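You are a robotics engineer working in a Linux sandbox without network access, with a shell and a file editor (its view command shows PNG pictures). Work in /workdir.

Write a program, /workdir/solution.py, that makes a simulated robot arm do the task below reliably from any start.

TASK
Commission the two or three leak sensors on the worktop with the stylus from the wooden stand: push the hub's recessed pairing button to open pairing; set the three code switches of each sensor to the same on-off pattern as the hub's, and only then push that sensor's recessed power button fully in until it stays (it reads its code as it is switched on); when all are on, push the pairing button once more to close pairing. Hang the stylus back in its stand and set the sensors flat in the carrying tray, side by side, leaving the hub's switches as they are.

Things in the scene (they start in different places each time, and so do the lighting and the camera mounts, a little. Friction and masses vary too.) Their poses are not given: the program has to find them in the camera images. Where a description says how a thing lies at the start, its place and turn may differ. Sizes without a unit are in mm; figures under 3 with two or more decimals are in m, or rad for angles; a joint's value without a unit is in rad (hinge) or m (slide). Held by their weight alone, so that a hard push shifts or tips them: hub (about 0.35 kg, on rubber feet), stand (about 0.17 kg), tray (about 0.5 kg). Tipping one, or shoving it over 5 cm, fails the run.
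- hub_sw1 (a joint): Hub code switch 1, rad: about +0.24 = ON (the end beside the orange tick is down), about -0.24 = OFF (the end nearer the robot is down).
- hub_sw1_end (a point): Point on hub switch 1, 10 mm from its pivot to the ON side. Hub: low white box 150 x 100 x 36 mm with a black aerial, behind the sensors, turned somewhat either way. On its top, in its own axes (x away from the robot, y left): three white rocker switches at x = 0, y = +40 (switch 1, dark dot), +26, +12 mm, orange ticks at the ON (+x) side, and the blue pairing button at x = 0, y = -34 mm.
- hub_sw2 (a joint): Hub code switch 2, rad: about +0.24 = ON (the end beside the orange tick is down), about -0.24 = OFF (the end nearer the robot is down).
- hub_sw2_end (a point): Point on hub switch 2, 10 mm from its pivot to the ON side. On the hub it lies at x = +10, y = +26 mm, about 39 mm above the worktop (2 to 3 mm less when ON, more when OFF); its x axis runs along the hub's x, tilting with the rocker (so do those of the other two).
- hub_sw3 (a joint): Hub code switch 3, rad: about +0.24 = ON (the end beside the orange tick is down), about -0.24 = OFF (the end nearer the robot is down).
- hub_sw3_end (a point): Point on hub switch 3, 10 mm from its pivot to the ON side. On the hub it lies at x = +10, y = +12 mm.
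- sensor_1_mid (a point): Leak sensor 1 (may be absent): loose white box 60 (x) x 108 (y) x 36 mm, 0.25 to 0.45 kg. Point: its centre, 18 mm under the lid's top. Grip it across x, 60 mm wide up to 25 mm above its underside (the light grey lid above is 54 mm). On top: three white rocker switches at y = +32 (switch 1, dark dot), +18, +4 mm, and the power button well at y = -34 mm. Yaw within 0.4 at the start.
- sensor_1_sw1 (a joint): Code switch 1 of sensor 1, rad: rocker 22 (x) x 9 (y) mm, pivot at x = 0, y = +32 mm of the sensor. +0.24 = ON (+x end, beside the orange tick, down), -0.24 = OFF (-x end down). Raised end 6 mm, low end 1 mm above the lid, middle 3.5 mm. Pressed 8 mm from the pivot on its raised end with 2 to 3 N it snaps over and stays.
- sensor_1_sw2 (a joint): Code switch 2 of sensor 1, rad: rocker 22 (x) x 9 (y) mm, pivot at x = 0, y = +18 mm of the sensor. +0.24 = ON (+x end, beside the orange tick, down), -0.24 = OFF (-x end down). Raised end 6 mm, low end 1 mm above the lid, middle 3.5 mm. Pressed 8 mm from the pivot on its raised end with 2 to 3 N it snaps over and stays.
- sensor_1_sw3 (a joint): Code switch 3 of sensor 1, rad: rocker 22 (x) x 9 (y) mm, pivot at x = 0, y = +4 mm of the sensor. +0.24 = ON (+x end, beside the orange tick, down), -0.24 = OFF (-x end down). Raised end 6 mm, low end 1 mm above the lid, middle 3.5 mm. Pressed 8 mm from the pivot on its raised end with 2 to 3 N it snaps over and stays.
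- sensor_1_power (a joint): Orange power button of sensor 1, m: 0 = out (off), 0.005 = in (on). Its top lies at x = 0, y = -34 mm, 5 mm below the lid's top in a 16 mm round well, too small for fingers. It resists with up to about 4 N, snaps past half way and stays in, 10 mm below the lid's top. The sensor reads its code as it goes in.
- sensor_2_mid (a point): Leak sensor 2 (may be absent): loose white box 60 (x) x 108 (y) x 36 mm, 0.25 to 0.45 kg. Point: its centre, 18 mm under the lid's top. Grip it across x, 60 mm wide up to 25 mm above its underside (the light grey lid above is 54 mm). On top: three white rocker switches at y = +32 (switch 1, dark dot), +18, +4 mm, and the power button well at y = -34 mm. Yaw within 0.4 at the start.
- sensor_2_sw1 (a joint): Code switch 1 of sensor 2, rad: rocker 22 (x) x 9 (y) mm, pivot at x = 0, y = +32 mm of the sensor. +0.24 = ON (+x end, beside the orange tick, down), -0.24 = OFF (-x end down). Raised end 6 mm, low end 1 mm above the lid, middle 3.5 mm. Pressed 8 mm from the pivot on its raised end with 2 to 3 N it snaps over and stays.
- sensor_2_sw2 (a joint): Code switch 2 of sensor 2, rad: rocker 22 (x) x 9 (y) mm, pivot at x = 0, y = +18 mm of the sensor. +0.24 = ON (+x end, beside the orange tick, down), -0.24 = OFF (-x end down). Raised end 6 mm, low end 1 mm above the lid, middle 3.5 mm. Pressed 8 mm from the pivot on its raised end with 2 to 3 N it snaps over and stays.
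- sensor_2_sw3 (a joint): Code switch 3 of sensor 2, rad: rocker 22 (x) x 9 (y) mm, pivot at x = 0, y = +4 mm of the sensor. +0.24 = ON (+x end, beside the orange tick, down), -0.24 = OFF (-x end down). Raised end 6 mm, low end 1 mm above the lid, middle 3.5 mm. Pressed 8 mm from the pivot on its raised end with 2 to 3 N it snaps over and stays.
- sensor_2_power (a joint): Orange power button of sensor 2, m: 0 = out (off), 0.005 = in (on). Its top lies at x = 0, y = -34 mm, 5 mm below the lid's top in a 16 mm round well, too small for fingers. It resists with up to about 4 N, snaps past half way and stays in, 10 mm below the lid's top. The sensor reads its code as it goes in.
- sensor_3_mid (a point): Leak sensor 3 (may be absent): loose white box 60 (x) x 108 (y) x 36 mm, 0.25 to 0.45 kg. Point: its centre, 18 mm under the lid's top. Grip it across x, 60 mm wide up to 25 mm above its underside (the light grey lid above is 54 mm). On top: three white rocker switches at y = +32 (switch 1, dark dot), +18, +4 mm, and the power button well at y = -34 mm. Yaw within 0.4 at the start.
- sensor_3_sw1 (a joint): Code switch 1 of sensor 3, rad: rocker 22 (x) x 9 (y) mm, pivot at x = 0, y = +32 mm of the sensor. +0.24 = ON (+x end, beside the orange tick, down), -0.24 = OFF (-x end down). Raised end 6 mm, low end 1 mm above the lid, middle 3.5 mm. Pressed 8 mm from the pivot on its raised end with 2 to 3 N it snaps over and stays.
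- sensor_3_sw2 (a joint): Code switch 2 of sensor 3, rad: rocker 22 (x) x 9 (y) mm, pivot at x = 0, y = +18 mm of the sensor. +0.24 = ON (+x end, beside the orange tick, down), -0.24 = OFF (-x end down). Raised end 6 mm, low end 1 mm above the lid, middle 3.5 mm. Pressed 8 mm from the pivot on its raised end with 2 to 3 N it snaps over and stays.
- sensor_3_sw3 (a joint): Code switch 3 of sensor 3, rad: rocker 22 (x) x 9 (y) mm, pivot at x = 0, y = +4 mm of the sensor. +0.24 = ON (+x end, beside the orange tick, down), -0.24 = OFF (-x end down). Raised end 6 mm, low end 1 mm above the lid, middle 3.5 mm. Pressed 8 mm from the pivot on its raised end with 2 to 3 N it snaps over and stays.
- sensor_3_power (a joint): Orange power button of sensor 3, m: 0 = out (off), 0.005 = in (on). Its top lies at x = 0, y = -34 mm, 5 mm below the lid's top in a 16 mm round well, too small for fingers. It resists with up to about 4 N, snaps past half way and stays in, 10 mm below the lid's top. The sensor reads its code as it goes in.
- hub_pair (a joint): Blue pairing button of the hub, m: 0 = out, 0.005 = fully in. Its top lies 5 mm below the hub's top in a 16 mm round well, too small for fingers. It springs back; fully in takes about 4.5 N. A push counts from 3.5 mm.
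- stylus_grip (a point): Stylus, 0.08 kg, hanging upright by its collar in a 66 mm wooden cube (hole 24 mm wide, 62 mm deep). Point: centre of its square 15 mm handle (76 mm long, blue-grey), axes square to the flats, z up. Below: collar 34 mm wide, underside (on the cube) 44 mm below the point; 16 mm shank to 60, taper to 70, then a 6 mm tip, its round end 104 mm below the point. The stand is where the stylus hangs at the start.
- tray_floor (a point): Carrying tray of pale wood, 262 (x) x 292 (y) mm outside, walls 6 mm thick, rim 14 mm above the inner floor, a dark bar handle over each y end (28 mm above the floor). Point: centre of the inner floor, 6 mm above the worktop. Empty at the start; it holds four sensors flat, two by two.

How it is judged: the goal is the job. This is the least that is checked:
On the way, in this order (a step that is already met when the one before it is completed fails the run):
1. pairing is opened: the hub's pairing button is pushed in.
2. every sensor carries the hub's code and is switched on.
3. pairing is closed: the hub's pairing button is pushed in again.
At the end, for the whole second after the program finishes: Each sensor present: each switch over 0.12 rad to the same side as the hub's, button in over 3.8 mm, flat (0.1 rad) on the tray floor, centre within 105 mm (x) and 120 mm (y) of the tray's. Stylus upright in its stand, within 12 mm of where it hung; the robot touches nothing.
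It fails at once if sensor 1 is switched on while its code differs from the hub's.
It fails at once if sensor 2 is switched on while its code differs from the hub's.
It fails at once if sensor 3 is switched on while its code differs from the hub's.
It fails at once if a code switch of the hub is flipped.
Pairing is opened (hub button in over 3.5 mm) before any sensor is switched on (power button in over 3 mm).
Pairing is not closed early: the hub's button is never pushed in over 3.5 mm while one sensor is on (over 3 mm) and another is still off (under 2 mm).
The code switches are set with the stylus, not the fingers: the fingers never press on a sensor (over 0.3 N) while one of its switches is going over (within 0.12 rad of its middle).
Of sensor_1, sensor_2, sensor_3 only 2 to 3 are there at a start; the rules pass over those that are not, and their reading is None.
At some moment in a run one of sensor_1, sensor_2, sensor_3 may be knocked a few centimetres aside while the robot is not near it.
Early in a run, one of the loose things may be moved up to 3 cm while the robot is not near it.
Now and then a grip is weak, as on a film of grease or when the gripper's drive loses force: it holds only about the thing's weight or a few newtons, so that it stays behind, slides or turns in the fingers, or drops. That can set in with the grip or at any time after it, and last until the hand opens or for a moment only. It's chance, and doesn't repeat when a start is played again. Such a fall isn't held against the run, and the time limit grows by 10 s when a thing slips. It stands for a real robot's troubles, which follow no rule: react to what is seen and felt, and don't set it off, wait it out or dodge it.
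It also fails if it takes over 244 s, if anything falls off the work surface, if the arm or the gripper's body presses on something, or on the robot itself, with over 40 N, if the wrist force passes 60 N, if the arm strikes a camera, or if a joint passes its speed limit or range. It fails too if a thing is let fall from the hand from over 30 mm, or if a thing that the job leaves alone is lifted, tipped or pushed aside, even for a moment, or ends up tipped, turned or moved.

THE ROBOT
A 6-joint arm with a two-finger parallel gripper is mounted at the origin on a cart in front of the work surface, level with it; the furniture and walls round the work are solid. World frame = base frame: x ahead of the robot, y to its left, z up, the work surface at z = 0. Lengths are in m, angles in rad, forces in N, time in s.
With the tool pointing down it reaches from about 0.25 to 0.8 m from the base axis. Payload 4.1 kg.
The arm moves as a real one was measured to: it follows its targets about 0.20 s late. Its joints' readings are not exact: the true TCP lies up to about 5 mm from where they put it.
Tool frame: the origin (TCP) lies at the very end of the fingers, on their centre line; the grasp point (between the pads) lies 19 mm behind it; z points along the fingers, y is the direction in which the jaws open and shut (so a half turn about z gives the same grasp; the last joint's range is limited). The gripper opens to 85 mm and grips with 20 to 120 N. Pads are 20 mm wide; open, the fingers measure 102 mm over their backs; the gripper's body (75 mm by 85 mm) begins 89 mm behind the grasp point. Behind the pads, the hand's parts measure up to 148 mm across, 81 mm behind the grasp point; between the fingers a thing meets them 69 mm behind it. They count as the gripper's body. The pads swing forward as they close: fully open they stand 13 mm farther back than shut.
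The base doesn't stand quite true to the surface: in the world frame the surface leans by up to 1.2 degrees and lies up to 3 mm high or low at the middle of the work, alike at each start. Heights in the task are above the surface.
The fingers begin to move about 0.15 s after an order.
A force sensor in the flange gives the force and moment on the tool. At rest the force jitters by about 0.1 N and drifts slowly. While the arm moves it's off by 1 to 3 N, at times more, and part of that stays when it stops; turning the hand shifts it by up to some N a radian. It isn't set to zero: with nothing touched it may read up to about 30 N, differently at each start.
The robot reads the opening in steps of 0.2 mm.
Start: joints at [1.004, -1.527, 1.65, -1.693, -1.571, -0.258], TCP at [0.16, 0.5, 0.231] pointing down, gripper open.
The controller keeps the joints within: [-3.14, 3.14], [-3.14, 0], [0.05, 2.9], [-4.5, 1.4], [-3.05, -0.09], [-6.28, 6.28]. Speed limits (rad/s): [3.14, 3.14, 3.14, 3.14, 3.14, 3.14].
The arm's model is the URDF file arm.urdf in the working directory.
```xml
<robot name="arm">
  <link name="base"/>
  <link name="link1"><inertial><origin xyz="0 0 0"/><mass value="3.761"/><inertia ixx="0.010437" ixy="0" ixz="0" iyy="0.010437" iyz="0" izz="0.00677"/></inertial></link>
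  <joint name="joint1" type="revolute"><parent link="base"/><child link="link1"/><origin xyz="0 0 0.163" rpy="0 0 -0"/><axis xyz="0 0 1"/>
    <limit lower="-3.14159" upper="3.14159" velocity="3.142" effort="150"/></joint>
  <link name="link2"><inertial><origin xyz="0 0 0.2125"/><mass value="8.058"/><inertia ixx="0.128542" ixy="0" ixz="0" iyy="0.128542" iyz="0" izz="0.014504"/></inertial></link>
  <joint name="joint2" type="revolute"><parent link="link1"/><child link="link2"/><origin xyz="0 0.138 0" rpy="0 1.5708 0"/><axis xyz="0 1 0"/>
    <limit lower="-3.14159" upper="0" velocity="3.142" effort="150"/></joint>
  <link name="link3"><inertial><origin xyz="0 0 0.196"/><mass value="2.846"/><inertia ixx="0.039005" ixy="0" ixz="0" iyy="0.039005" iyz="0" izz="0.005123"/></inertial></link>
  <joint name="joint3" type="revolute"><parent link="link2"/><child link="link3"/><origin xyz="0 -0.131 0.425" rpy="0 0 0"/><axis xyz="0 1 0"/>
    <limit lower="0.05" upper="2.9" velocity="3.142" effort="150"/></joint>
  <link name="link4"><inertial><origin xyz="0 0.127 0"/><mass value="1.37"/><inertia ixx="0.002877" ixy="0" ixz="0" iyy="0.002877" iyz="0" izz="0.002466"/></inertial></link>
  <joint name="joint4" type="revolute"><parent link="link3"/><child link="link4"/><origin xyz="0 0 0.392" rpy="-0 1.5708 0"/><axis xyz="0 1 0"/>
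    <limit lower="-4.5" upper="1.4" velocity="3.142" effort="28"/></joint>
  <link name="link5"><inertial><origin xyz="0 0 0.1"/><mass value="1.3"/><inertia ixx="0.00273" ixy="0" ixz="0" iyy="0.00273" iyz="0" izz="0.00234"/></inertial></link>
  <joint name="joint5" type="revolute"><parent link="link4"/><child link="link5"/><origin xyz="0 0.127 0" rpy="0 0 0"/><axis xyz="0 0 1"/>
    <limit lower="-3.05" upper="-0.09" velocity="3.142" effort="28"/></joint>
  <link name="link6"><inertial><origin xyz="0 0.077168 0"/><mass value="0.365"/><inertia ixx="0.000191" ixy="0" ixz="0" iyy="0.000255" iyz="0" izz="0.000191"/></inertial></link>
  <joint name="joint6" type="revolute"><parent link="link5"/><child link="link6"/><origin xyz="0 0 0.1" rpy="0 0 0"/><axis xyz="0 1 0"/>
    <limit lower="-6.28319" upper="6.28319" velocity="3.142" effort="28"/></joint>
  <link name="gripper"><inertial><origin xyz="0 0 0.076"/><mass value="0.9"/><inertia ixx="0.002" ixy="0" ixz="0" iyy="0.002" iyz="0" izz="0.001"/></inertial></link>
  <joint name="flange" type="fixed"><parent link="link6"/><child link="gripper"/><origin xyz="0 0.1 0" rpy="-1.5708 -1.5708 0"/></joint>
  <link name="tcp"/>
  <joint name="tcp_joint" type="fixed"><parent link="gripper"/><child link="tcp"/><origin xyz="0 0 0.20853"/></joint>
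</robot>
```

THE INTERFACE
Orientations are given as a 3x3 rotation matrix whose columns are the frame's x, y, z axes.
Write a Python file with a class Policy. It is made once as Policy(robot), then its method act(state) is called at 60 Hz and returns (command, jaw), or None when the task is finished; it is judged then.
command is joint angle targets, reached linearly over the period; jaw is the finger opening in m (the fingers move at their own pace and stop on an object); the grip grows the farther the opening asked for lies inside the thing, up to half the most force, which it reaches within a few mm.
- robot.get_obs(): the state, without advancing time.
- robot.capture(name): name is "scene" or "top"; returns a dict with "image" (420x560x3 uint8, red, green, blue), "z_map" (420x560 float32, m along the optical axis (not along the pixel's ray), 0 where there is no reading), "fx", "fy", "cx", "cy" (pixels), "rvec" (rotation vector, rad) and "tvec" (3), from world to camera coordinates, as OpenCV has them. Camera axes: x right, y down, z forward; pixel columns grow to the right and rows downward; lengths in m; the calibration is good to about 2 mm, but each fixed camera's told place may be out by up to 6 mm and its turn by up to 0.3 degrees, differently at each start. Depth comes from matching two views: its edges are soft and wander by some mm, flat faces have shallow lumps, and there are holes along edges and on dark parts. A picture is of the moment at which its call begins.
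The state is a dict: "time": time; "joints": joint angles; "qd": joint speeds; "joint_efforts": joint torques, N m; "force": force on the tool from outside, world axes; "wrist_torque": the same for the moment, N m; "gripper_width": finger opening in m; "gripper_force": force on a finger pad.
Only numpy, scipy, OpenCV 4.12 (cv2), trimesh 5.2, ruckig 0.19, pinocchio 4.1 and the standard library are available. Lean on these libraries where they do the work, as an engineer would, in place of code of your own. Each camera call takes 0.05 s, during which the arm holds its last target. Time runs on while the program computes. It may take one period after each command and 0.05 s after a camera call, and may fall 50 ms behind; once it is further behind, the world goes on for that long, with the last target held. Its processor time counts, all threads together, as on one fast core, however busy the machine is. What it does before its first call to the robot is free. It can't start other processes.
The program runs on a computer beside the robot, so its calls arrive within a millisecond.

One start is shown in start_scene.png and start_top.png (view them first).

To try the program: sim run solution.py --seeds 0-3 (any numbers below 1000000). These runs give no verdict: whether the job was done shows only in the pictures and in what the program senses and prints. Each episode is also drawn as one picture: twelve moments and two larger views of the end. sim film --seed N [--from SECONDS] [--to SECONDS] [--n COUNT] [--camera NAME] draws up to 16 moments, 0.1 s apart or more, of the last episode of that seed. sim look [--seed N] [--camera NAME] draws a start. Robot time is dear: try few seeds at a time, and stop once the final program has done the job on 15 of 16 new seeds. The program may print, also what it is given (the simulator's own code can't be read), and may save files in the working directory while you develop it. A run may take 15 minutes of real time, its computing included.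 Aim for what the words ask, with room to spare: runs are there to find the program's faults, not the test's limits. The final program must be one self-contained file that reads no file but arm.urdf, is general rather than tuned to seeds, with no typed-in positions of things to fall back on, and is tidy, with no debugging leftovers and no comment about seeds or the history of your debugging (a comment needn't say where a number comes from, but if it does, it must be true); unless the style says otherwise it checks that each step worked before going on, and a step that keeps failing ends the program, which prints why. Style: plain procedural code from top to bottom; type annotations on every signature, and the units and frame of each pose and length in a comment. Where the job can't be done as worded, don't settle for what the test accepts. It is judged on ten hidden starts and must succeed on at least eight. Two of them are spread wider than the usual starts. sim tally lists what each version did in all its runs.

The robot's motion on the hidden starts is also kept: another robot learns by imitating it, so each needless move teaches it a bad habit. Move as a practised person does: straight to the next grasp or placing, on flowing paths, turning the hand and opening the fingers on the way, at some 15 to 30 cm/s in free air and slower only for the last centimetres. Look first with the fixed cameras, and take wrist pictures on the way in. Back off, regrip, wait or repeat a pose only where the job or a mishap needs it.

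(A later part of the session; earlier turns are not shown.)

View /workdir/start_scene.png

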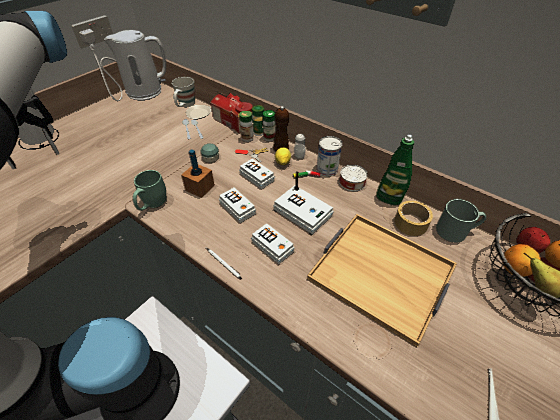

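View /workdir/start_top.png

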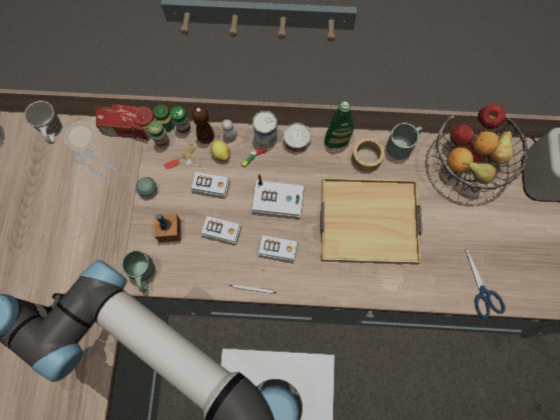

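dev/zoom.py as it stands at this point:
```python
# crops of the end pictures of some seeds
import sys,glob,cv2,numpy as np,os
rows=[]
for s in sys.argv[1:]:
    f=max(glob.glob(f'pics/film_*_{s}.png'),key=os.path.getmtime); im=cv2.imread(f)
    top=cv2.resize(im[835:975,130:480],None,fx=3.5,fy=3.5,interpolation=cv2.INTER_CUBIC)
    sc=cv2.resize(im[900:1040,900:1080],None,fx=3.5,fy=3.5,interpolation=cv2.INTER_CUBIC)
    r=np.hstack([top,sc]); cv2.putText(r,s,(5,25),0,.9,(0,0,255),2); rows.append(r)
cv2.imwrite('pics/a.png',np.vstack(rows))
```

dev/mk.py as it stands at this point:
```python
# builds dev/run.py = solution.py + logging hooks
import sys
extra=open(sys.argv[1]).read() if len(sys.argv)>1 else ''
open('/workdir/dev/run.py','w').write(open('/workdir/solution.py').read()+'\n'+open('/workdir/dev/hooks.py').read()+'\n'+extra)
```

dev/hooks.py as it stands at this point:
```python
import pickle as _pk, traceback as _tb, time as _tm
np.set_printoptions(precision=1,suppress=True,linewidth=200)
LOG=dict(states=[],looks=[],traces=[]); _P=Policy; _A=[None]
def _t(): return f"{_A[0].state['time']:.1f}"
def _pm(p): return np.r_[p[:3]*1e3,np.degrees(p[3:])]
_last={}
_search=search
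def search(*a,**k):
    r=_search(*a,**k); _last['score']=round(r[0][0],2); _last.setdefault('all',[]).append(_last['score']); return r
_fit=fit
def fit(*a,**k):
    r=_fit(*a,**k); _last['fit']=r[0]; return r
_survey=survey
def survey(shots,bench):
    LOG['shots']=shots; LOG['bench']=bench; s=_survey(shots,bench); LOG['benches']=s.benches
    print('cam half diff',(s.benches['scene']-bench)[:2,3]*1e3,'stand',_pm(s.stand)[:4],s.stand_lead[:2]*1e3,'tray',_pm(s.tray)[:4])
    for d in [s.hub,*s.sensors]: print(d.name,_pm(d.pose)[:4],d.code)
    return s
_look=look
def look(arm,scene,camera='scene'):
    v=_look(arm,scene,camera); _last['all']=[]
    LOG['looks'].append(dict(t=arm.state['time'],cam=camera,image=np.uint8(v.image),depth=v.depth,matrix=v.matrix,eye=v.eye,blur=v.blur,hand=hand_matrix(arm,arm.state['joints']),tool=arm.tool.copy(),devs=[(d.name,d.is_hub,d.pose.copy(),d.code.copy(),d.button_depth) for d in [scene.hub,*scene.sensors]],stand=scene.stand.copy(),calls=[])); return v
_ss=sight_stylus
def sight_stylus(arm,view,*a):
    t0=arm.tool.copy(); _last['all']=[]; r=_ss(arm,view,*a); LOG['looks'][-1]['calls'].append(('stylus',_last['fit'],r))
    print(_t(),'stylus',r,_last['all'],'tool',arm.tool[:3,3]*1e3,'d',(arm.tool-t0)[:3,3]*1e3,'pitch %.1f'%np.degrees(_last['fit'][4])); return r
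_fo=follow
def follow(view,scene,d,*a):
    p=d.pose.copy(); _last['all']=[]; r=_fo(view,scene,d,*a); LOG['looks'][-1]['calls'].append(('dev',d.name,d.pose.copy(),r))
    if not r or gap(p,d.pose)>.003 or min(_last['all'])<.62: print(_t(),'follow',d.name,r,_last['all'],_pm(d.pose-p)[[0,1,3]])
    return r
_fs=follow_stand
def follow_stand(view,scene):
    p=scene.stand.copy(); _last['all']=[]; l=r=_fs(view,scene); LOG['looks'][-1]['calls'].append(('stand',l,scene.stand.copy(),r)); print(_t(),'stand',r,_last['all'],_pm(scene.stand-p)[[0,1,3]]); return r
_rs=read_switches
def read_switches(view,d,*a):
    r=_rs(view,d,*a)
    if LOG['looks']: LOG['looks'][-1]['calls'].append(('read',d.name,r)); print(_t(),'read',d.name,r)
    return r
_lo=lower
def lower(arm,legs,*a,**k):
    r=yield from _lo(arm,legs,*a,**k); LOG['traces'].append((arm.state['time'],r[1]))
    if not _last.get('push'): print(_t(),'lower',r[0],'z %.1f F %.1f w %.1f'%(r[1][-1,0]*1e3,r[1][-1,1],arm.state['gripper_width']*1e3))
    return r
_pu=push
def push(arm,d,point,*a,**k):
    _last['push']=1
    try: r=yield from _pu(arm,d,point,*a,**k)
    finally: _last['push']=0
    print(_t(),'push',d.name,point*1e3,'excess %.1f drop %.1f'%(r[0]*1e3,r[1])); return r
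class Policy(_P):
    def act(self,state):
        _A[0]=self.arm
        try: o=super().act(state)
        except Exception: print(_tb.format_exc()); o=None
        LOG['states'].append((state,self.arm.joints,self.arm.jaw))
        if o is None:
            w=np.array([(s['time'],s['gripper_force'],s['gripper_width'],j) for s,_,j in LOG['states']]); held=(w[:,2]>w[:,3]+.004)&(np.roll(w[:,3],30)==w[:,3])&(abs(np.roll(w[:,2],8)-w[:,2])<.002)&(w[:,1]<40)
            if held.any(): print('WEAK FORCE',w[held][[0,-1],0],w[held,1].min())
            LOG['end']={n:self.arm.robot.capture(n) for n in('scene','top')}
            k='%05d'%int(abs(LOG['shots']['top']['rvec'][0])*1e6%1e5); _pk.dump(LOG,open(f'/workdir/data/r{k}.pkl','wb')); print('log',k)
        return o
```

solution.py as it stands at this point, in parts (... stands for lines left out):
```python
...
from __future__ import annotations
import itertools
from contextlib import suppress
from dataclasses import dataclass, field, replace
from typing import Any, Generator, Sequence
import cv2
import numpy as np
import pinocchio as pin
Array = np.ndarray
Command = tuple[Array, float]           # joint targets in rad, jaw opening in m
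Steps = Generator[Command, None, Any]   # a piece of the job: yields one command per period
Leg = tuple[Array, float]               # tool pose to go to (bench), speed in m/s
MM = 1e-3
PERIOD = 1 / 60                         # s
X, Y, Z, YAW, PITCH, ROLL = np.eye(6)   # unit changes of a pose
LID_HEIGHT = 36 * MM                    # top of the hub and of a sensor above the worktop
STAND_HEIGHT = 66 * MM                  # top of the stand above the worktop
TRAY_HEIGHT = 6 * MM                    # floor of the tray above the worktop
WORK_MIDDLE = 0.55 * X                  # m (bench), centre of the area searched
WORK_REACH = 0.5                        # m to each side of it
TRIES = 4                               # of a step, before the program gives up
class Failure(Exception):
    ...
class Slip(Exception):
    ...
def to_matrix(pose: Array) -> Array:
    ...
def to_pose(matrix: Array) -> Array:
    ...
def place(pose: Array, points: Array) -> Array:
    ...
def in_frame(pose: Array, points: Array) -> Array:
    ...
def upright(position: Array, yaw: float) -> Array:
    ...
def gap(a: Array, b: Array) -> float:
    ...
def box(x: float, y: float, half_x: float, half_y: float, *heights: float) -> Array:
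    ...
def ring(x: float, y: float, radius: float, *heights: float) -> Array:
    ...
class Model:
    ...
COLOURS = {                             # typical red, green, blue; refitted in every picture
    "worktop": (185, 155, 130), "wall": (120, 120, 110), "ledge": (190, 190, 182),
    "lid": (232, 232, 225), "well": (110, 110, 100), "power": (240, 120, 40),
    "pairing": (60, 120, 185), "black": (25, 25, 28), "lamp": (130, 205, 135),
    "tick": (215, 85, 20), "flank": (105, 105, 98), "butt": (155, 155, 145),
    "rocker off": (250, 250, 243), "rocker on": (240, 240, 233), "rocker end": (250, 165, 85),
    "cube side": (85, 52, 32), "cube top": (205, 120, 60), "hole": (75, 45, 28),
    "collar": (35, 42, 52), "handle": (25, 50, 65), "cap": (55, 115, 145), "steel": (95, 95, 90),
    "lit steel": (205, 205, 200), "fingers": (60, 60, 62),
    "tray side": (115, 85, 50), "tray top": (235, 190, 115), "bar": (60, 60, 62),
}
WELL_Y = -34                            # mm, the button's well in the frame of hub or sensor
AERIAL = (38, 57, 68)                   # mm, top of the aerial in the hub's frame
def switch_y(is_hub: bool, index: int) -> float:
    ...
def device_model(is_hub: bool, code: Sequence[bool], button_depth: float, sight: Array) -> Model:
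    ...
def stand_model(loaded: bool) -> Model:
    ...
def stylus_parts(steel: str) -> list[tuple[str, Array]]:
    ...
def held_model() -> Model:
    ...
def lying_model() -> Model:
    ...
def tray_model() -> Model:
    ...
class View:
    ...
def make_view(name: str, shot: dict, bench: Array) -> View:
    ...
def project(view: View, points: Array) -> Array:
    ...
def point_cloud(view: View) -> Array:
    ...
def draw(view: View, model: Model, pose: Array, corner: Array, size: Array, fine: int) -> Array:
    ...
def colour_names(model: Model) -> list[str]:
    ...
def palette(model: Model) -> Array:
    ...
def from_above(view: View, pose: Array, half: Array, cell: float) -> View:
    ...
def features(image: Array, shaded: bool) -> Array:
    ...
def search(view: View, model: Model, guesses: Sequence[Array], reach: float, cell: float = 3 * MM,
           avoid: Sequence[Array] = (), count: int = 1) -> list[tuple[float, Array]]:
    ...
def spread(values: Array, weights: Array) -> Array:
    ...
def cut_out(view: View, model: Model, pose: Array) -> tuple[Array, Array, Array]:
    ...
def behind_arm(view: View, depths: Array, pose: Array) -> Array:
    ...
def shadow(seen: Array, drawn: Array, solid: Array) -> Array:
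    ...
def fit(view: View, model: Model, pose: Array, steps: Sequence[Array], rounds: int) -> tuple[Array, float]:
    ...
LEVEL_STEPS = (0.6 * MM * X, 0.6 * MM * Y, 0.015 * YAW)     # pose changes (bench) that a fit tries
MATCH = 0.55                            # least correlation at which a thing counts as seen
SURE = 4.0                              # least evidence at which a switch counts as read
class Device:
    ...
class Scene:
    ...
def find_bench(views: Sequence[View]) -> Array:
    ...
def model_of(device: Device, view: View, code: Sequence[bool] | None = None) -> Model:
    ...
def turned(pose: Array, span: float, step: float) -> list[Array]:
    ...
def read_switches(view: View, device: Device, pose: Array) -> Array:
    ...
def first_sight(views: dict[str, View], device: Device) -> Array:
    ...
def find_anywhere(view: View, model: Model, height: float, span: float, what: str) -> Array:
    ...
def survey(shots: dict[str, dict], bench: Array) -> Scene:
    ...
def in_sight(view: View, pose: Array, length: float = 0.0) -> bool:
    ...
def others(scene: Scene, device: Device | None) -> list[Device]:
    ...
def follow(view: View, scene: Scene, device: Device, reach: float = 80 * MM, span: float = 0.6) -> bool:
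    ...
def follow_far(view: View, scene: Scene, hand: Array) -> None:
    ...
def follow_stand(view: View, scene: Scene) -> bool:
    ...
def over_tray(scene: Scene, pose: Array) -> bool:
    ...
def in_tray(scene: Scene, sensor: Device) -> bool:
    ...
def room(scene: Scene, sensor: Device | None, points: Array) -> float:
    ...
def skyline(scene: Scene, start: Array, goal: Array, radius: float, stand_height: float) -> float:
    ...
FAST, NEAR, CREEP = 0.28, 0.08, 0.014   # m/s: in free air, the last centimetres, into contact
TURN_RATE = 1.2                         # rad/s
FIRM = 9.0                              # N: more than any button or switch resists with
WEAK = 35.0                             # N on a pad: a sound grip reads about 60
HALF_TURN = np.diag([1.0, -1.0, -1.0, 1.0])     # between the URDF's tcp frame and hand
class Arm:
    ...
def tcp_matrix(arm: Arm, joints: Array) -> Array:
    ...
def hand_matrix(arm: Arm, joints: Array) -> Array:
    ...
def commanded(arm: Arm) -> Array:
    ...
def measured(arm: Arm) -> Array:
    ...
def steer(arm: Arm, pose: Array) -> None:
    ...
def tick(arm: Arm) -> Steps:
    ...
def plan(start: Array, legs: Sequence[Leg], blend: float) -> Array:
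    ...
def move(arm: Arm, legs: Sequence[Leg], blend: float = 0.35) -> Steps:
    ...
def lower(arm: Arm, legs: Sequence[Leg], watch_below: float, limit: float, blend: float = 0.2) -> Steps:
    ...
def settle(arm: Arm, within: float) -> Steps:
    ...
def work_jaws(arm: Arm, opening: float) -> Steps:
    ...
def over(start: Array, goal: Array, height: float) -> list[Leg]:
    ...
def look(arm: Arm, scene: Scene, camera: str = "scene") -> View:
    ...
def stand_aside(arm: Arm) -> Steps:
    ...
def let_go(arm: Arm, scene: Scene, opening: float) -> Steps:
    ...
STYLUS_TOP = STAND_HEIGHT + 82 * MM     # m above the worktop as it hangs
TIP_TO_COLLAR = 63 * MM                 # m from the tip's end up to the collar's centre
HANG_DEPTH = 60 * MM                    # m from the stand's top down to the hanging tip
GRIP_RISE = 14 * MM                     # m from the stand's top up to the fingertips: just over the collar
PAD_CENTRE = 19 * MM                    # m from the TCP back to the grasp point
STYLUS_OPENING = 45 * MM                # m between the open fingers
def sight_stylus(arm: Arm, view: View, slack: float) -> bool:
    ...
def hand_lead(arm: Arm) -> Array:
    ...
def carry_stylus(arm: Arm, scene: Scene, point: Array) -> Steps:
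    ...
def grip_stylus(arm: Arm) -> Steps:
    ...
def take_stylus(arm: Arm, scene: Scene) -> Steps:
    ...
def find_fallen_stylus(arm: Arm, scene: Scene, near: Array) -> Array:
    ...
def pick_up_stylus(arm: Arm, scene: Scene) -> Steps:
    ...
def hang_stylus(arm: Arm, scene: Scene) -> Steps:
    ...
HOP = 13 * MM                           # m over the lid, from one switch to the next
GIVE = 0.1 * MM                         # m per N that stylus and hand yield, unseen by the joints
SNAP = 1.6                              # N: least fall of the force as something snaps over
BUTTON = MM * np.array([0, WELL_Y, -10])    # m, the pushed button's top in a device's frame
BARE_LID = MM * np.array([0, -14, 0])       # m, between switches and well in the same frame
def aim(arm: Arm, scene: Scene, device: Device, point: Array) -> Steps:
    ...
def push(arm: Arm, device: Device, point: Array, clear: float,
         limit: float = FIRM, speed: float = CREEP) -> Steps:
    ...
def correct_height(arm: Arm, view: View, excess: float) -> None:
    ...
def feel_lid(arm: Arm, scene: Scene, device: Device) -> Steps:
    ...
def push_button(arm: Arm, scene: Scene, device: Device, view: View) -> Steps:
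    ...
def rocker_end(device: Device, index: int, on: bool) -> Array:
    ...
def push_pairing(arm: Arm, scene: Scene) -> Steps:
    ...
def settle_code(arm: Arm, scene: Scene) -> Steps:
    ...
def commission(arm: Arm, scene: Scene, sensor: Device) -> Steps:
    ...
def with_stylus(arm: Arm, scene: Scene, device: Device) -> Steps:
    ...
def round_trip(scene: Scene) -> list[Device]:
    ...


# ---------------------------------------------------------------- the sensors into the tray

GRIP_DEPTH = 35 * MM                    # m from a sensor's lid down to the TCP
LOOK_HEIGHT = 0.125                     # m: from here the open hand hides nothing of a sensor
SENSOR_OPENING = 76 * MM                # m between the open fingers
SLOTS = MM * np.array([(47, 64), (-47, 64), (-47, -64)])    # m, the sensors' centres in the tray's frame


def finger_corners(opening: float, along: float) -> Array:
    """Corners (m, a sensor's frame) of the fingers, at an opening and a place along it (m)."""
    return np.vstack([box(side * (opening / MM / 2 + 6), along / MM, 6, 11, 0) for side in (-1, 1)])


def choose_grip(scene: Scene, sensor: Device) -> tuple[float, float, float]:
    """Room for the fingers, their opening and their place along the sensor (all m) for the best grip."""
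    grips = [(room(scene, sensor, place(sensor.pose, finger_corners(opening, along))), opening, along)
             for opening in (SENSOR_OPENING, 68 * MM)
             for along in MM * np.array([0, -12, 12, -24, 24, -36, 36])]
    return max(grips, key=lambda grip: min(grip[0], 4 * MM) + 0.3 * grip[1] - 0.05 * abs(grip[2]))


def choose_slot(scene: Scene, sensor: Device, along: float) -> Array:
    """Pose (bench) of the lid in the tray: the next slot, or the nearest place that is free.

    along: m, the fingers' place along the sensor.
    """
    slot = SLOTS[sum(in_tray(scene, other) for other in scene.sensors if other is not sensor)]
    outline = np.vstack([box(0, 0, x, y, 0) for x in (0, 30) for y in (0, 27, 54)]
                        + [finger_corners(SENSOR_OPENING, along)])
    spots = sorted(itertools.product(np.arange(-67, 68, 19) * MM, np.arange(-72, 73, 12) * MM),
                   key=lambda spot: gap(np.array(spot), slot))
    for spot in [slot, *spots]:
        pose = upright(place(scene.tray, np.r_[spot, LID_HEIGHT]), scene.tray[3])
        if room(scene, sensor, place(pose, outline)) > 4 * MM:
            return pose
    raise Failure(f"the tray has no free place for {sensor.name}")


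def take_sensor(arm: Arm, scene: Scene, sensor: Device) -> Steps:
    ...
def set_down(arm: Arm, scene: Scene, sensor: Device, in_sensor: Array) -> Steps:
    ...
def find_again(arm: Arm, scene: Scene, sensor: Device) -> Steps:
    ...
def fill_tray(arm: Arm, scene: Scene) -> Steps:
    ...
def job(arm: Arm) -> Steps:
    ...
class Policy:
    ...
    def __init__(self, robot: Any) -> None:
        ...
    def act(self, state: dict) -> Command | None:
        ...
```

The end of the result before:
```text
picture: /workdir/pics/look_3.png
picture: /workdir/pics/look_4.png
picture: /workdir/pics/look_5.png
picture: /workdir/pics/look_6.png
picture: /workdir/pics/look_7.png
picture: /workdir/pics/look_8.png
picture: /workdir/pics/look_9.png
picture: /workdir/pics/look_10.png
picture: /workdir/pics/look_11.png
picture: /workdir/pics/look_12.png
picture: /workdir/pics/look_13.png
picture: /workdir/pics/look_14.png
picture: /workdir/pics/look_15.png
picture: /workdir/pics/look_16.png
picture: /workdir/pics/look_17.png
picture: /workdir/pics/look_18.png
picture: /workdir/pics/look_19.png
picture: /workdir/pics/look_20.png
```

```bash
cd /workdir && python - <<'E'
import cv2,numpy as np
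L=[]
for i,s in enumerate([103]+list(range(200,217))):
    im=cv2.imread(f'pics/look_{i+3}.png'); h,w=im.shape[:2]
    c=im[int(.22*h):int(.72*h),int(.18*w):int(.88*w)]; c=cv2.resize(c,(600,322),interpolation=cv2.INTER_AREA); cv2.putText(c,str(s),(5,20),0,.7,(0,0,255),2); L.append(c)
print(h,w)
cv2.imwrite('pics/a.png',np.vstack([np.hstack(L[i:i+3]) for i in range(0,18,3)]))
E
```

View /workdir/pics/a.png

```text
420 560
```

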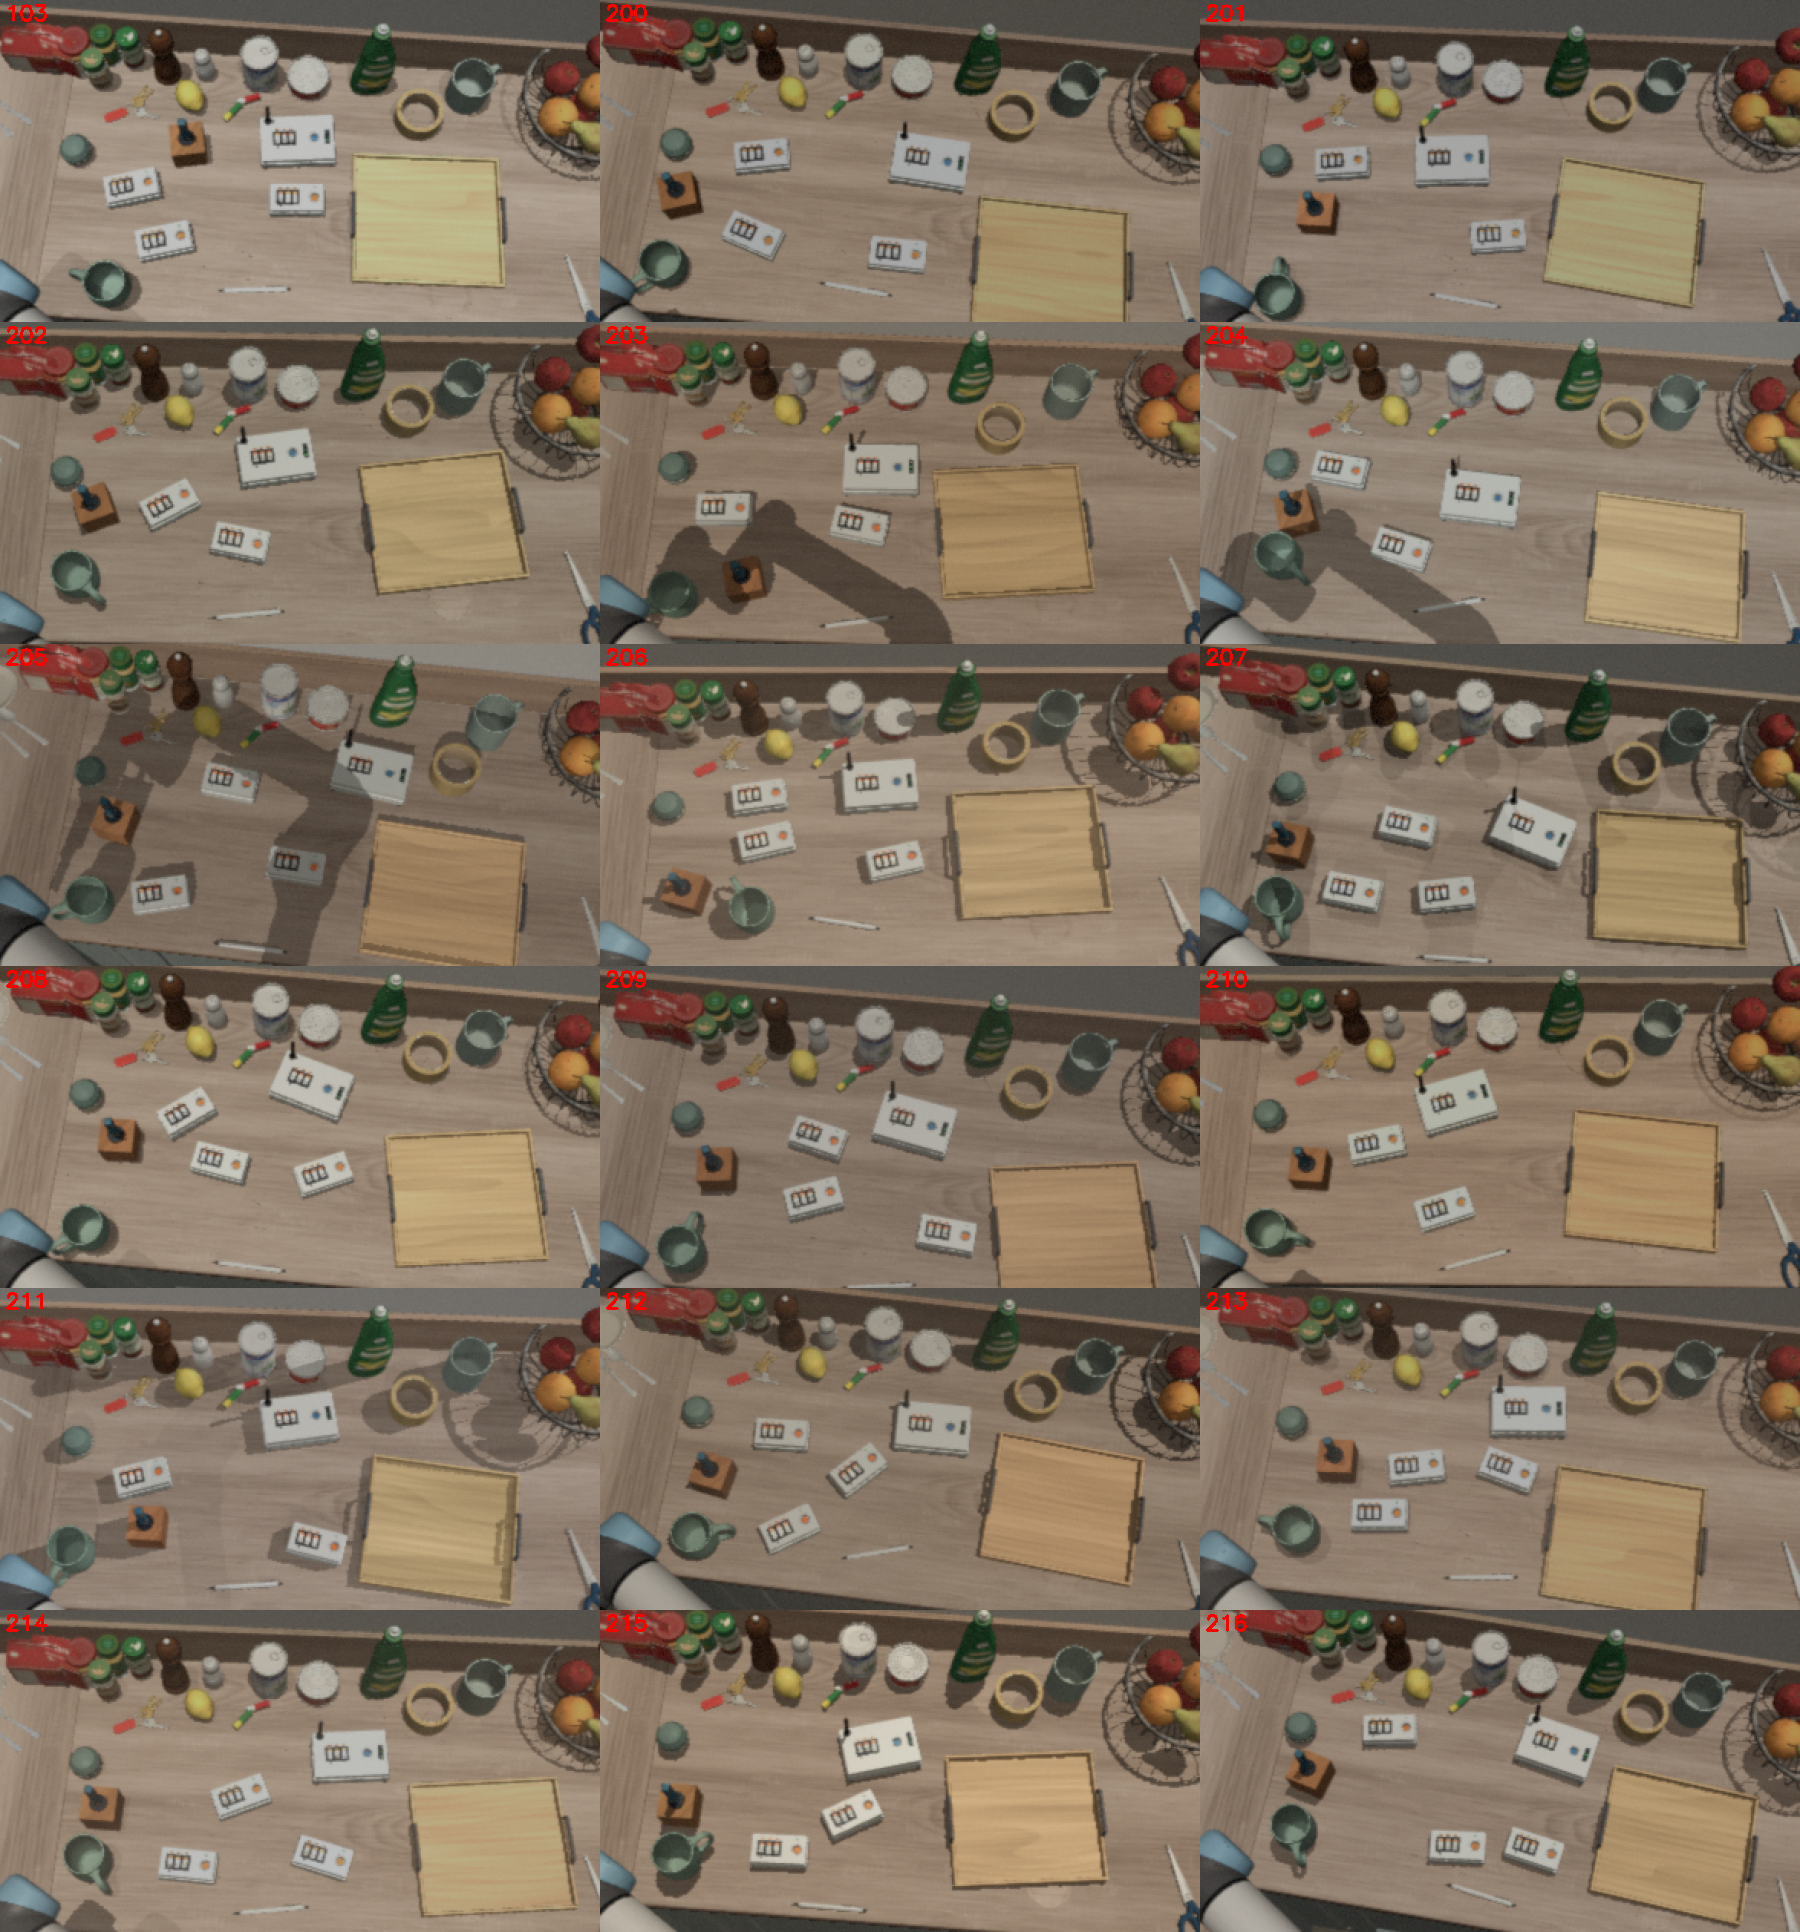

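```bash
cd /workdir && python - <<'E'
s=open('solution.py').read()
def rep(a,b,n=1):
    global s
    assert s.count(a)==n,(a,s.count(a))
    s=s.replace(a,b)
a=s.index('def choose_grip'); b=s.index('def choose_slot')
print(s[a:b])
s=s[:a]+'''def choose_grip(scene: Scene, sensor: Device) -> tuple[float, float, float]:
    """Room for the hand, its opening and its place along the sensor (all m) for the best grip."""
    tall = in_frame(sensor.pose, np.vstack([scene.clutter, place(scene.stand, ring(0, 0, 12, 0))]))
    grips = []
    for along in MM * np.array([0, -12, 12, -24, 24, -36, 36]):
        for opening in (SENSOR_OPENING, 68 * MM):
            low = room(scene, sensor, place(sensor.pose, finger_corners(opening, along)))
            high = (np.abs(tall[:, :2] - [0, along]) - KNUCKLES).max(1).min()
            grips.append((min(low, high), opening, along))
    return max(grips, key=lambda grip: min(grip[0], 4 * MM) + 0.3 * grip[1] - 0.05 * abs(grip[2]))


'''+s[b:]
rep('''SLOTS = MM''','''KNUCKLES = MM * np.array([74, 22])      # m, half the hand's size above the fingers, in a sensor's frame
SLOTS = MM''')
open('solution.py','w').write(s)
h=open('dev/hooks.py').read()
h=h.replace("depth=v.depth,","depth=v.depth.astype(np.float16),")
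h=h.replace("class Policy(_P):","""_ts=take_sensor
def take_sensor(arm,scene,d):
    r=yield from _ts(arm,scene,d); print(_t(),'grip',d.name,np.array(choose_grip(scene,d))*1e3); return r
class Policy(_P):""")
open('dev/hooks.py','w').write(h)
E
python dev/mk.py && sim run dev/run.py --seeds 203,205,206,211 2>&1 | cut -c1-170
```

```text
def choose_grip(scene: Scene, sensor: Device) -> tuple[float, float, float]:
    """Room for the fingers, their opening and their place along the sensor (all m) for the best grip."""
    grips = [(room(scene, sensor, place(sensor.pose, finger_corners(opening, along))), opening, along)
             for opening in (SENSOR_OPENING, 68 * MM)
             for along in MM * np.array([0, -12, 12, -24, 24, -36, 36])]
    return max(grips, key=lambda grip: min(grip[0], 4 * MM) + 0.3 * grip[1] - 0.05 * abs(grip[2]))



seed 203: ran (41.07 s, 0.7 s of it while the program computed)
  peaks (forces smoothed over 0.04 s; joint_speed as a share of its limit): {'wrist_N': 22.92, 'joint_speed': 0.34}
  printed:
    cam half diff [ 5.4 -5.5] stand [392.6 276.4  66.   14. ] [-0.6  0.1] tray [ 521.3 -235.9    6.     4.8]
    the hub [633.   28.1  36.    1.8] [-11.5  10.9  14.9]
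    sensor 1 [512.8  64.5  36.  -10. ] [ 12.2 -11.3  12.1]
    sensor 2 [535.6 332.4  36.    2.6] [-17.3 -15.6  15.7]
    2.2 stand True [0.51, 0.9] [ 0.  -0.   2.4]
    4.5 stylus True [0.85] tool [  2.5  -6.2 -74.2] d [ 2.2 -6.8 -0. ] pitch 0.8
    6.5 stylus True [0.81] tool [  0.8  -7.3 -74.2] d [-1.6 -1.1  0. ] pitch 0.3
    8.1 push the hub [  0. -34. -10.] excess -0.7 drop 0.8
    9.3 stylus True [0.85] tool [  1.1  -6.6 -73.8] d [ 0.5  0.  -0. ] pitch 0.8
    10.3 push sensor 1 [-7.5 32.   1.7] excess 0.1 drop 3.4
    11.5 push sensor 1 [ 7.5 18.   1.7] excess 0.1 drop 3.0
    12.3 stylus True [0.74] tool [  1.1  -6.4 -73.8] d [-0.1  0.2  0. ] pitch 1.2
    12.3 read sensor 1 [-11.3   9.9  11.4]
    13.8 push sensor 1 [  0. -34. -10.] excess 0.0 drop 6.7
    15.6 stylus True [0.75] tool [  2.4  -6.7 -74.1] d [ 1.3 -0.3  0. ] pitch 0.8
    15.6 follow sensor 1 True [0.2, 0.82] [-31.9  -4.1   0.5]
    16.7 push sensor 2 [ 7.5 18.   1.7] excess -0.0 drop 2.8
    17.5 stylus True [0.85] tool [  2.4  -7.  -74. ] d [-0.  -0.2 -0. ] pitch 0.7
    17.5 read sensor 2 [-12.6  11.6  14.5]
    19.0 push sensor 2 [  0. -34. -10.] excess -0.1 drop 7.3
    20.8 stylus True [0.81] tool [  0.7  -6.  -73.6] d [-1.6  0.9  0. ] pitch 1.0
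    22.3 push the hub [  0. -34. -10.] excess -0.1 drop 0.8
    24.4 stylus True [0.84] tool [  2.2  -6.2 -74.2] d [ 1.6 -0.2 -0. ] pitch 0.9
    24.4 stand False [0.82, 0.52] [ 2.2  0.8 -2.8]
    26.0 lower True z 6.0 F 5.8 w 13.7
    29.1 lower False z 4.0 F 0.2 w 76.0
    29.5 grip sensor 2 [57.6 76.   0. ]
    32.7 lower True z 7.9 F 13.0 w 56.1
    35.6 lower False z 4.2 F -0.0 w 76.0
    36.0 grip sensor 1 [50.1 76.   0. ]
    38.3 lower True z 8.0 F 17.2 w 56.1
    39.4 follow sensor 1 True [0.6, 0.59] [-1.1 -0.9 -0.3]
    39.5 stand True [0.43, 0.91] [ 0.8 -1.6  1. ]
    done
    log 88911
seed 205: ran (58.11 s, 1.29 s of it while the program computed)
  peaks (forces smoothed over 0.04 s; joint_speed as a share of its limit): {'wrist_N': 26.09, 'joint_speed': 0.29}
  printed:
    cam half diff [0.5 0.9] stand [515.9 366.2  66.   78.8] [0.2 1. ] tray [ 442.2 -278.     6.    -2.9]
    the hub [ 681.8 -121.8   36.    -7.3] [9.2 8.5 8.7]
    sensor 1 [469.6   7.5  36.   -3.3] [-13.8 -11.1   4. ]
    sensor 2 [383.4 257.8  36.   14.8] [-14.8 -18.5   7.6]
    sensor 3 [626.1 157.6  36.   -6. ] [-15.8 -15.9   6.7]
    2.6 stand True [0.55, 0.89] [-0.  -0.2  2.8]
    4.9 stylus True [0.75] tool [  2.1  -3.  -74.3] d [ 1.1 -3.1 -0. ] pitch -0.1
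    7.5 stylus True [0.55, 0.6] tool [ -2.7  -5.  -74.3] d [-4.8 -2.   0. ] pitch 0.1
    9.2 push the hub [  0. -34. -10.] excess -0.6 drop 0.6
    10.8 stylus True [0.82] tool [ -2.   -3.6 -74. ] d [0.9 0.9 0. ] pitch -0.7
    11.9 push sensor 1 [ 7.5 32.   1.7] excess -0.5 drop 2.6
    13.0 push sensor 1 [ 7.5 18.   1.7] excess -0.2 drop 2.4
    13.8 stylus True [0.73] tool [ -3.   -3.4 -73.5] d [-0.7 -0.1  0. ] pitch 0.4
    13.8 read sensor 1 [5.2 8.4 6.3]
    15.4 push sensor 1 [  0. -34. -10.] excess -0.6 drop 7.4
    17.2 stylus True [0.76] tool [  0.9  -1.9 -73.7] d [ 4.3  1.2 -0. ] pitch -1.2
    17.2 follow sensor 3 True [0.09, 0.78] [ 26.7 -26.4  -0.3]
    18.3 push sensor 2 [ 7.5 32.   1.7] excess -0.2 drop 3.1
    19.4 push sensor 2 [ 7.5 18.   1.7] excess -0.1 drop 3.2
    20.2 stylus True [0.82] tool [ -0.2  -2.4 -73.5] d [-0.9 -0.6 -0. ] pitch 0.9
    20.2 read sensor 2 [ 9.4 10.3 10.1]
    21.7 push sensor 2 [  0. -34. -10.] excess -0.4 drop 7.2
    23.4 stylus True [0.69] tool [  0.8  -4.6 -74.3] d [ 1.3 -2.3 -0. ] pitch -1.4
    24.4 push sensor 3 [ 7.5 32.   1.7] excess 0.7 drop 2.6
    25.5 push sensor 3 [ 7.5 18.   1.7] excess 0.3 drop 3.1
    26.3 stylus True [0.74] tool [ -0.1  -4.4 -74.4] d [-1.5  0.6  0. ] pitch 0.6
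    26.3 read sensor 3 [11.6 11.1 10.6]
    27.9 push sensor 3 [  0. -34. -10.] excess 0.0 drop 7.3
    29.5 stylus True [0.55, 0.59] tool [ -2.7  -5.1 -73.9] d [-2.6 -0.6  0. ] pitch -0.3
    31.1 push the hub [  0. -34. -10.] excess -0.2 drop 0.6
    33.9 stylus True [0.77] tool [  3.   -3.  -74.4] d [ 5.8  2.  -0. ] pitch -0.2
    33.9 stand False [0.84, 0.45] [-2.6 -0.6 -1.8]
    35.5 lower True z 5.8 F 3.7 w 13.7
    38.6 lower False z 4.2 F 0.3 w 76.0
    39.0 grip sensor 2 [62. 76.  0.]
    42.2 lower True z 7.3 F 13.0 w 55.9
    45.1 lower False z 4.2 F -0.5 w 76.0
    45.1 follow sensor 2 True [0.78, 0.78] [-4.4 -3.7 -0.1]
    45.5 grip sensor 1 [91.1 76.   0. ]
    47.8 lower True z 7.1 F 15.4 w 55.9
    51.4 lower False z 4.1 F 0.1 w 76.0
    51.4 follow sensor 1 True [0.77, 0.77] [-4.8 -1.4 -0.3]
    51.8 grip sensor 3 [51.9 76.   0. ]
    55.3 lower True z 5.0 F 17.0 w 56.1
    56.6 stand True [0.35, 0.88] [ 0.3 -2.4 -0.5]
    done
    log 59501
seed 206: ran (58.35 s, 0.92 s of it while the program computed)
  peaks (forces smoothed over 0.04 s; joint_speed as a share of its limit): {'wrist_N': 18.61, 'joint_speed': 0.38}
  printed:
    cam half diff [1.  1.4] stand [435.3 383.1  66.  -15. ] [0.6 1.2] tray [ 525.8 -284.     6.     2.9]
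    the hub [660.    9.9  36.    4.7] [-10.2   9.6   8.1]
    sensor 1 [635.6 253.1  36.    8.8] [ 9.4 -6.5  7.1]
    sensor 2 [500.2 -19.6  36.   13.1] [  9.  -12.   -9.4]
    sensor 3 [541.2 234.7  36.   13.7] [  8.9  -5.6 -11.8]
    2.4 stand True [0.52, 0.91] [ 0.  -0.  -0.3]
    4.7 stylus True [0.91] tool [  1.4  -0.6 -74.3] d [ 0.3 -0.5 -0. ] pitch -0.1
    7.0 stylus True [0.69] tool [ -2.1  -1.6 -74.3] d [-3.6 -1.   0. ] pitch 0.3
    8.7 push the hub [  0. -34. -10.] excess -2.3 drop 1.1
    10.5 stylus True [0.87] tool [ -0.6  -1.3 -73.4] d [ 3.  -1.4 -0. ] pitch 0.0
    11.6 push sensor 1 [-7.5 32.   1.7] excess 0.1 drop 3.0
    12.7 push sensor 1 [ 7.5 18.   1.7] excess -0.1 drop 3.1
    13.5 stylus True [0.8] tool [ -0.9  -0.9 -73.2] d [-0.4  0.5  0. ] pitch -0.3
    13.5 read sensor 1 [-2.5  4.   0.2]
    15.1 push sensor 1 [  0. -34. -10.] excess 0.0 drop 6.7
    16.2 stylus True [0.84] tool [ -0.3  -1.  -73.6] d [ 0.6 -0.  -0. ] pitch -0.4
    17.2 push sensor 3 [-7.5 32.   1.7] excess 0.0 drop 2.8
    18.4 push sensor 3 [ 7.5 18.   1.7] excess -0.0 drop 2.9
    19.5 push sensor 3 [7.5 4.  1.7] excess -0.2 drop 2.9
    20.2 stylus True [0.7] tool [ -1.4  -0.7 -73.3] d [-1.   0.2  0. ] pitch -0.6
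    20.2 read sensor 3 [-5.1  2.8  4.3]
    21.8 push sensor 3 [  0. -34. -10.] excess 0.0 drop 6.9
    23.1 stylus True [0.89] tool [ -3.1   0.6 -72.6] d [-1.7  1.3  0. ] pitch 0.4
    24.2 push sensor 2 [-7.5 32.   1.7] excess 0.1 drop 3.7
    25.3 push sensor 2 [ 7.5 18.   1.7] excess -0.1 drop 2.8
    26.4 push sensor 2 [7.5 4.  1.7] excess -0.2 drop 2.9
    27.2 stylus True [0.86] tool [ -3.9   0.9 -72.4] d [-0.6  0.3  0. ] pitch 0.2
    27.2 read sensor 2 [-4.2  1.2  5.9]
    28.7 push sensor 2 [  0. -34. -10.] excess 0.1 drop 6.6
    30.0 stylus True [0.7] tool [ -4.3   0.6 -72.2] d [-0.5 -0.3  0. ] pitch -0.1
    31.5 push the hub [  0. -34. -10.] excess -0.1 drop 0.3
    33.9 stylus True [0.93] tool [  1.5  -0.8 -74.3] d [ 5.8 -1.4 -0. ] pitch 0.1
    33.9 stand False [0.87, 0.5] [-0.2 -0.4  0. ]
    35.5 lower True z 5.9 F 12.3 w 15.2
    38.7 lower False z 4.1 F -0.0 w 76.0
    38.7 follow sensor 1 True [0.47, 0.47] [ 1.3  0.2 -0.5]
    39.1 grip sensor 3 [16.2 76.   0. ]
    42.2 lower True z 5.9 F 13.8 w 56.3
    45.0 lower False z 4.2 F -0.1 w 76.0
    45.1 follow sensor 3 True [0.85, 0.84] [-2.3 -3.5 -0.1]
    45.5 grip sensor 2 [62.4 76.   0. ]
    47.6 lower True z 7.2 F 15.3 w 56.3
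    51.5 lower False z 4.0 F 0.2 w 76.0
    51.9 grip sensor 1 [27.8 76.   0. ]
    55.6 lower True z 5.7 F 13.3 w 56.3
    55.6 follow sensor 2 True [0.07, 0.67] [-45.3  -8.6   0.8]
    55.6 follow sensor 3 True [0.81, 0.81] [3.  1.8 0.3]
    56.8 follow sensor 1 True [0.81, 0.8] [-3.6 -3.3 -0.1]
    56.8 follow sensor 2 True [0.77] [-3.9 -1.1 -0.6]
    56.9 follow sensor 2 True [0.73] [3.5 0.8 0.6]
    56.9 stand True [0.45, 0.9] [-1.  -2.6 -0.2]
    done
    log 56019
seed 211: ran (42.74 s, 1.26 s of it while the program computed)
  peaks (forces smoothed over 0.04 s; joint_speed as a share of its limit): {'wrist_N': 25.62, 'joint_speed': 0.27}
  printed:
    cam half diff [-0.1  1.3] stand [438.4 273.9  66.   -0.7] [-0.4  0. ] tray [ 462.3 -292.9    6.    -7.6]
    the hub [679.  -10.2  36.   10.5] [7.  8.8 6.6]
    sensor 1 [543.4 296.5  36.   17.4] [ 9.  -9.3 10.5]
    sensor 2 [420.8 -53.4  36.  -12.8] [  8.  -10.2  -8.3]
    2.9 stand True [0.51, 0.9] [-0.  -0.  -0.2]
    5.1 stylus True [0.72] tool [ -0.1   0.6 -74.3] d [-0.  -0.1 -0. ] pitch 0.8
    7.2 stylus True [0.63, 0.61] tool [ -0.4  -1.  -74.3] d [-0.3 -1.5  0. ] pitch -0.2
    8.8 push the hub [  0. -34. -10.] excess -0.2 drop 0.9
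    10.9 stylus True [0.8] tool [ -0.3   0.9 -74.3] d [0.2 1.7 0. ] pitch 0.1
    11.9 push sensor 1 [ 7.5 18.   1.7] excess 0.9 drop 3.0
    12.7 stylus True [0.89] tool [  0.9   0.1 -74.6] d [ 0.6 -0.4 -0. ] pitch -0.2
    12.7 read sensor 1 [7.9 9.6 8.7]
    14.1 push sensor 1 [  0. -34. -10.] excess 0.7 drop 7.0
    16.0 stylus True [0.78] tool [ -0.8  -0.3 -73.7] d [-2.3  0.1  0. ] pitch -0.4
    17.1 push sensor 2 [ 7.5 18.   1.7] excess -1.4 drop 2.9
    18.2 push sensor 2 [7.5 4.  1.7] excess -0.6 drop 2.7
    19.0 stylus True [] tool [ -1.4   0.5 -72.3] d [0. 0. 0.] pitch 0.0
    19.0 follow sensor 2 True [0.56, 0.56] [-0.1 -0.   0.2]
    19.0 read sensor 2 [2.1 1.7 8.7]
    20.5 push sensor 2 [  0. -34. -10.] excess -0.7 drop 7.6
    22.2 stylus True [0.64, 0.62] tool [ -0.7  -0.6 -74. ] d [ 1.  -1.5 -0. ] pitch -0.0
    23.8 push the hub [  0. -34. -10.] excess 0.2 drop 0.8
    26.0 stylus True [0.65] tool [ -0.2   0.7 -74.2] d [0.4 1.5 0. ] pitch 0.8
    26.0 stand False [0.83, 0.44] [-0.3 -2.8 -0.3]
    27.6 lower True z 6.0 F 12.5 w 14.5
    29.2 follow sensor 1 True [0.28, 0.67] [-8.6 23.4  0.1]
    30.5 lower False z 4.2 F 0.2 w 76.0
    30.9 grip sensor 1 [20.7 76.   0. ]
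    34.7 lower True z 3.9 F 9.9 w 56.6
    37.6 lower False z 4.2 F 0.2 w 76.0
    37.6 follow sensor 1 True [0.83] [-1.6 -3.2 -0.4]
    38.0 grip sensor 2 [101.3  76.    0. ]
    40.0 lower True z 6.8 F 18.7 w 56.3
    41.3 stand True [0.42, 0.89] [2.1 2.1 0.4]
    done
    log 87313
seed 203 drawn, picture: /workdir/pics/film_38_203.png
seed 205 drawn, picture: /workdir/pics/film_38_205.png
seed 206 drawn, picture: /workdir/pics/film_38_206.png
seed 211 drawn, picture: /workdir/pics/film_38_211.png
4 run
```

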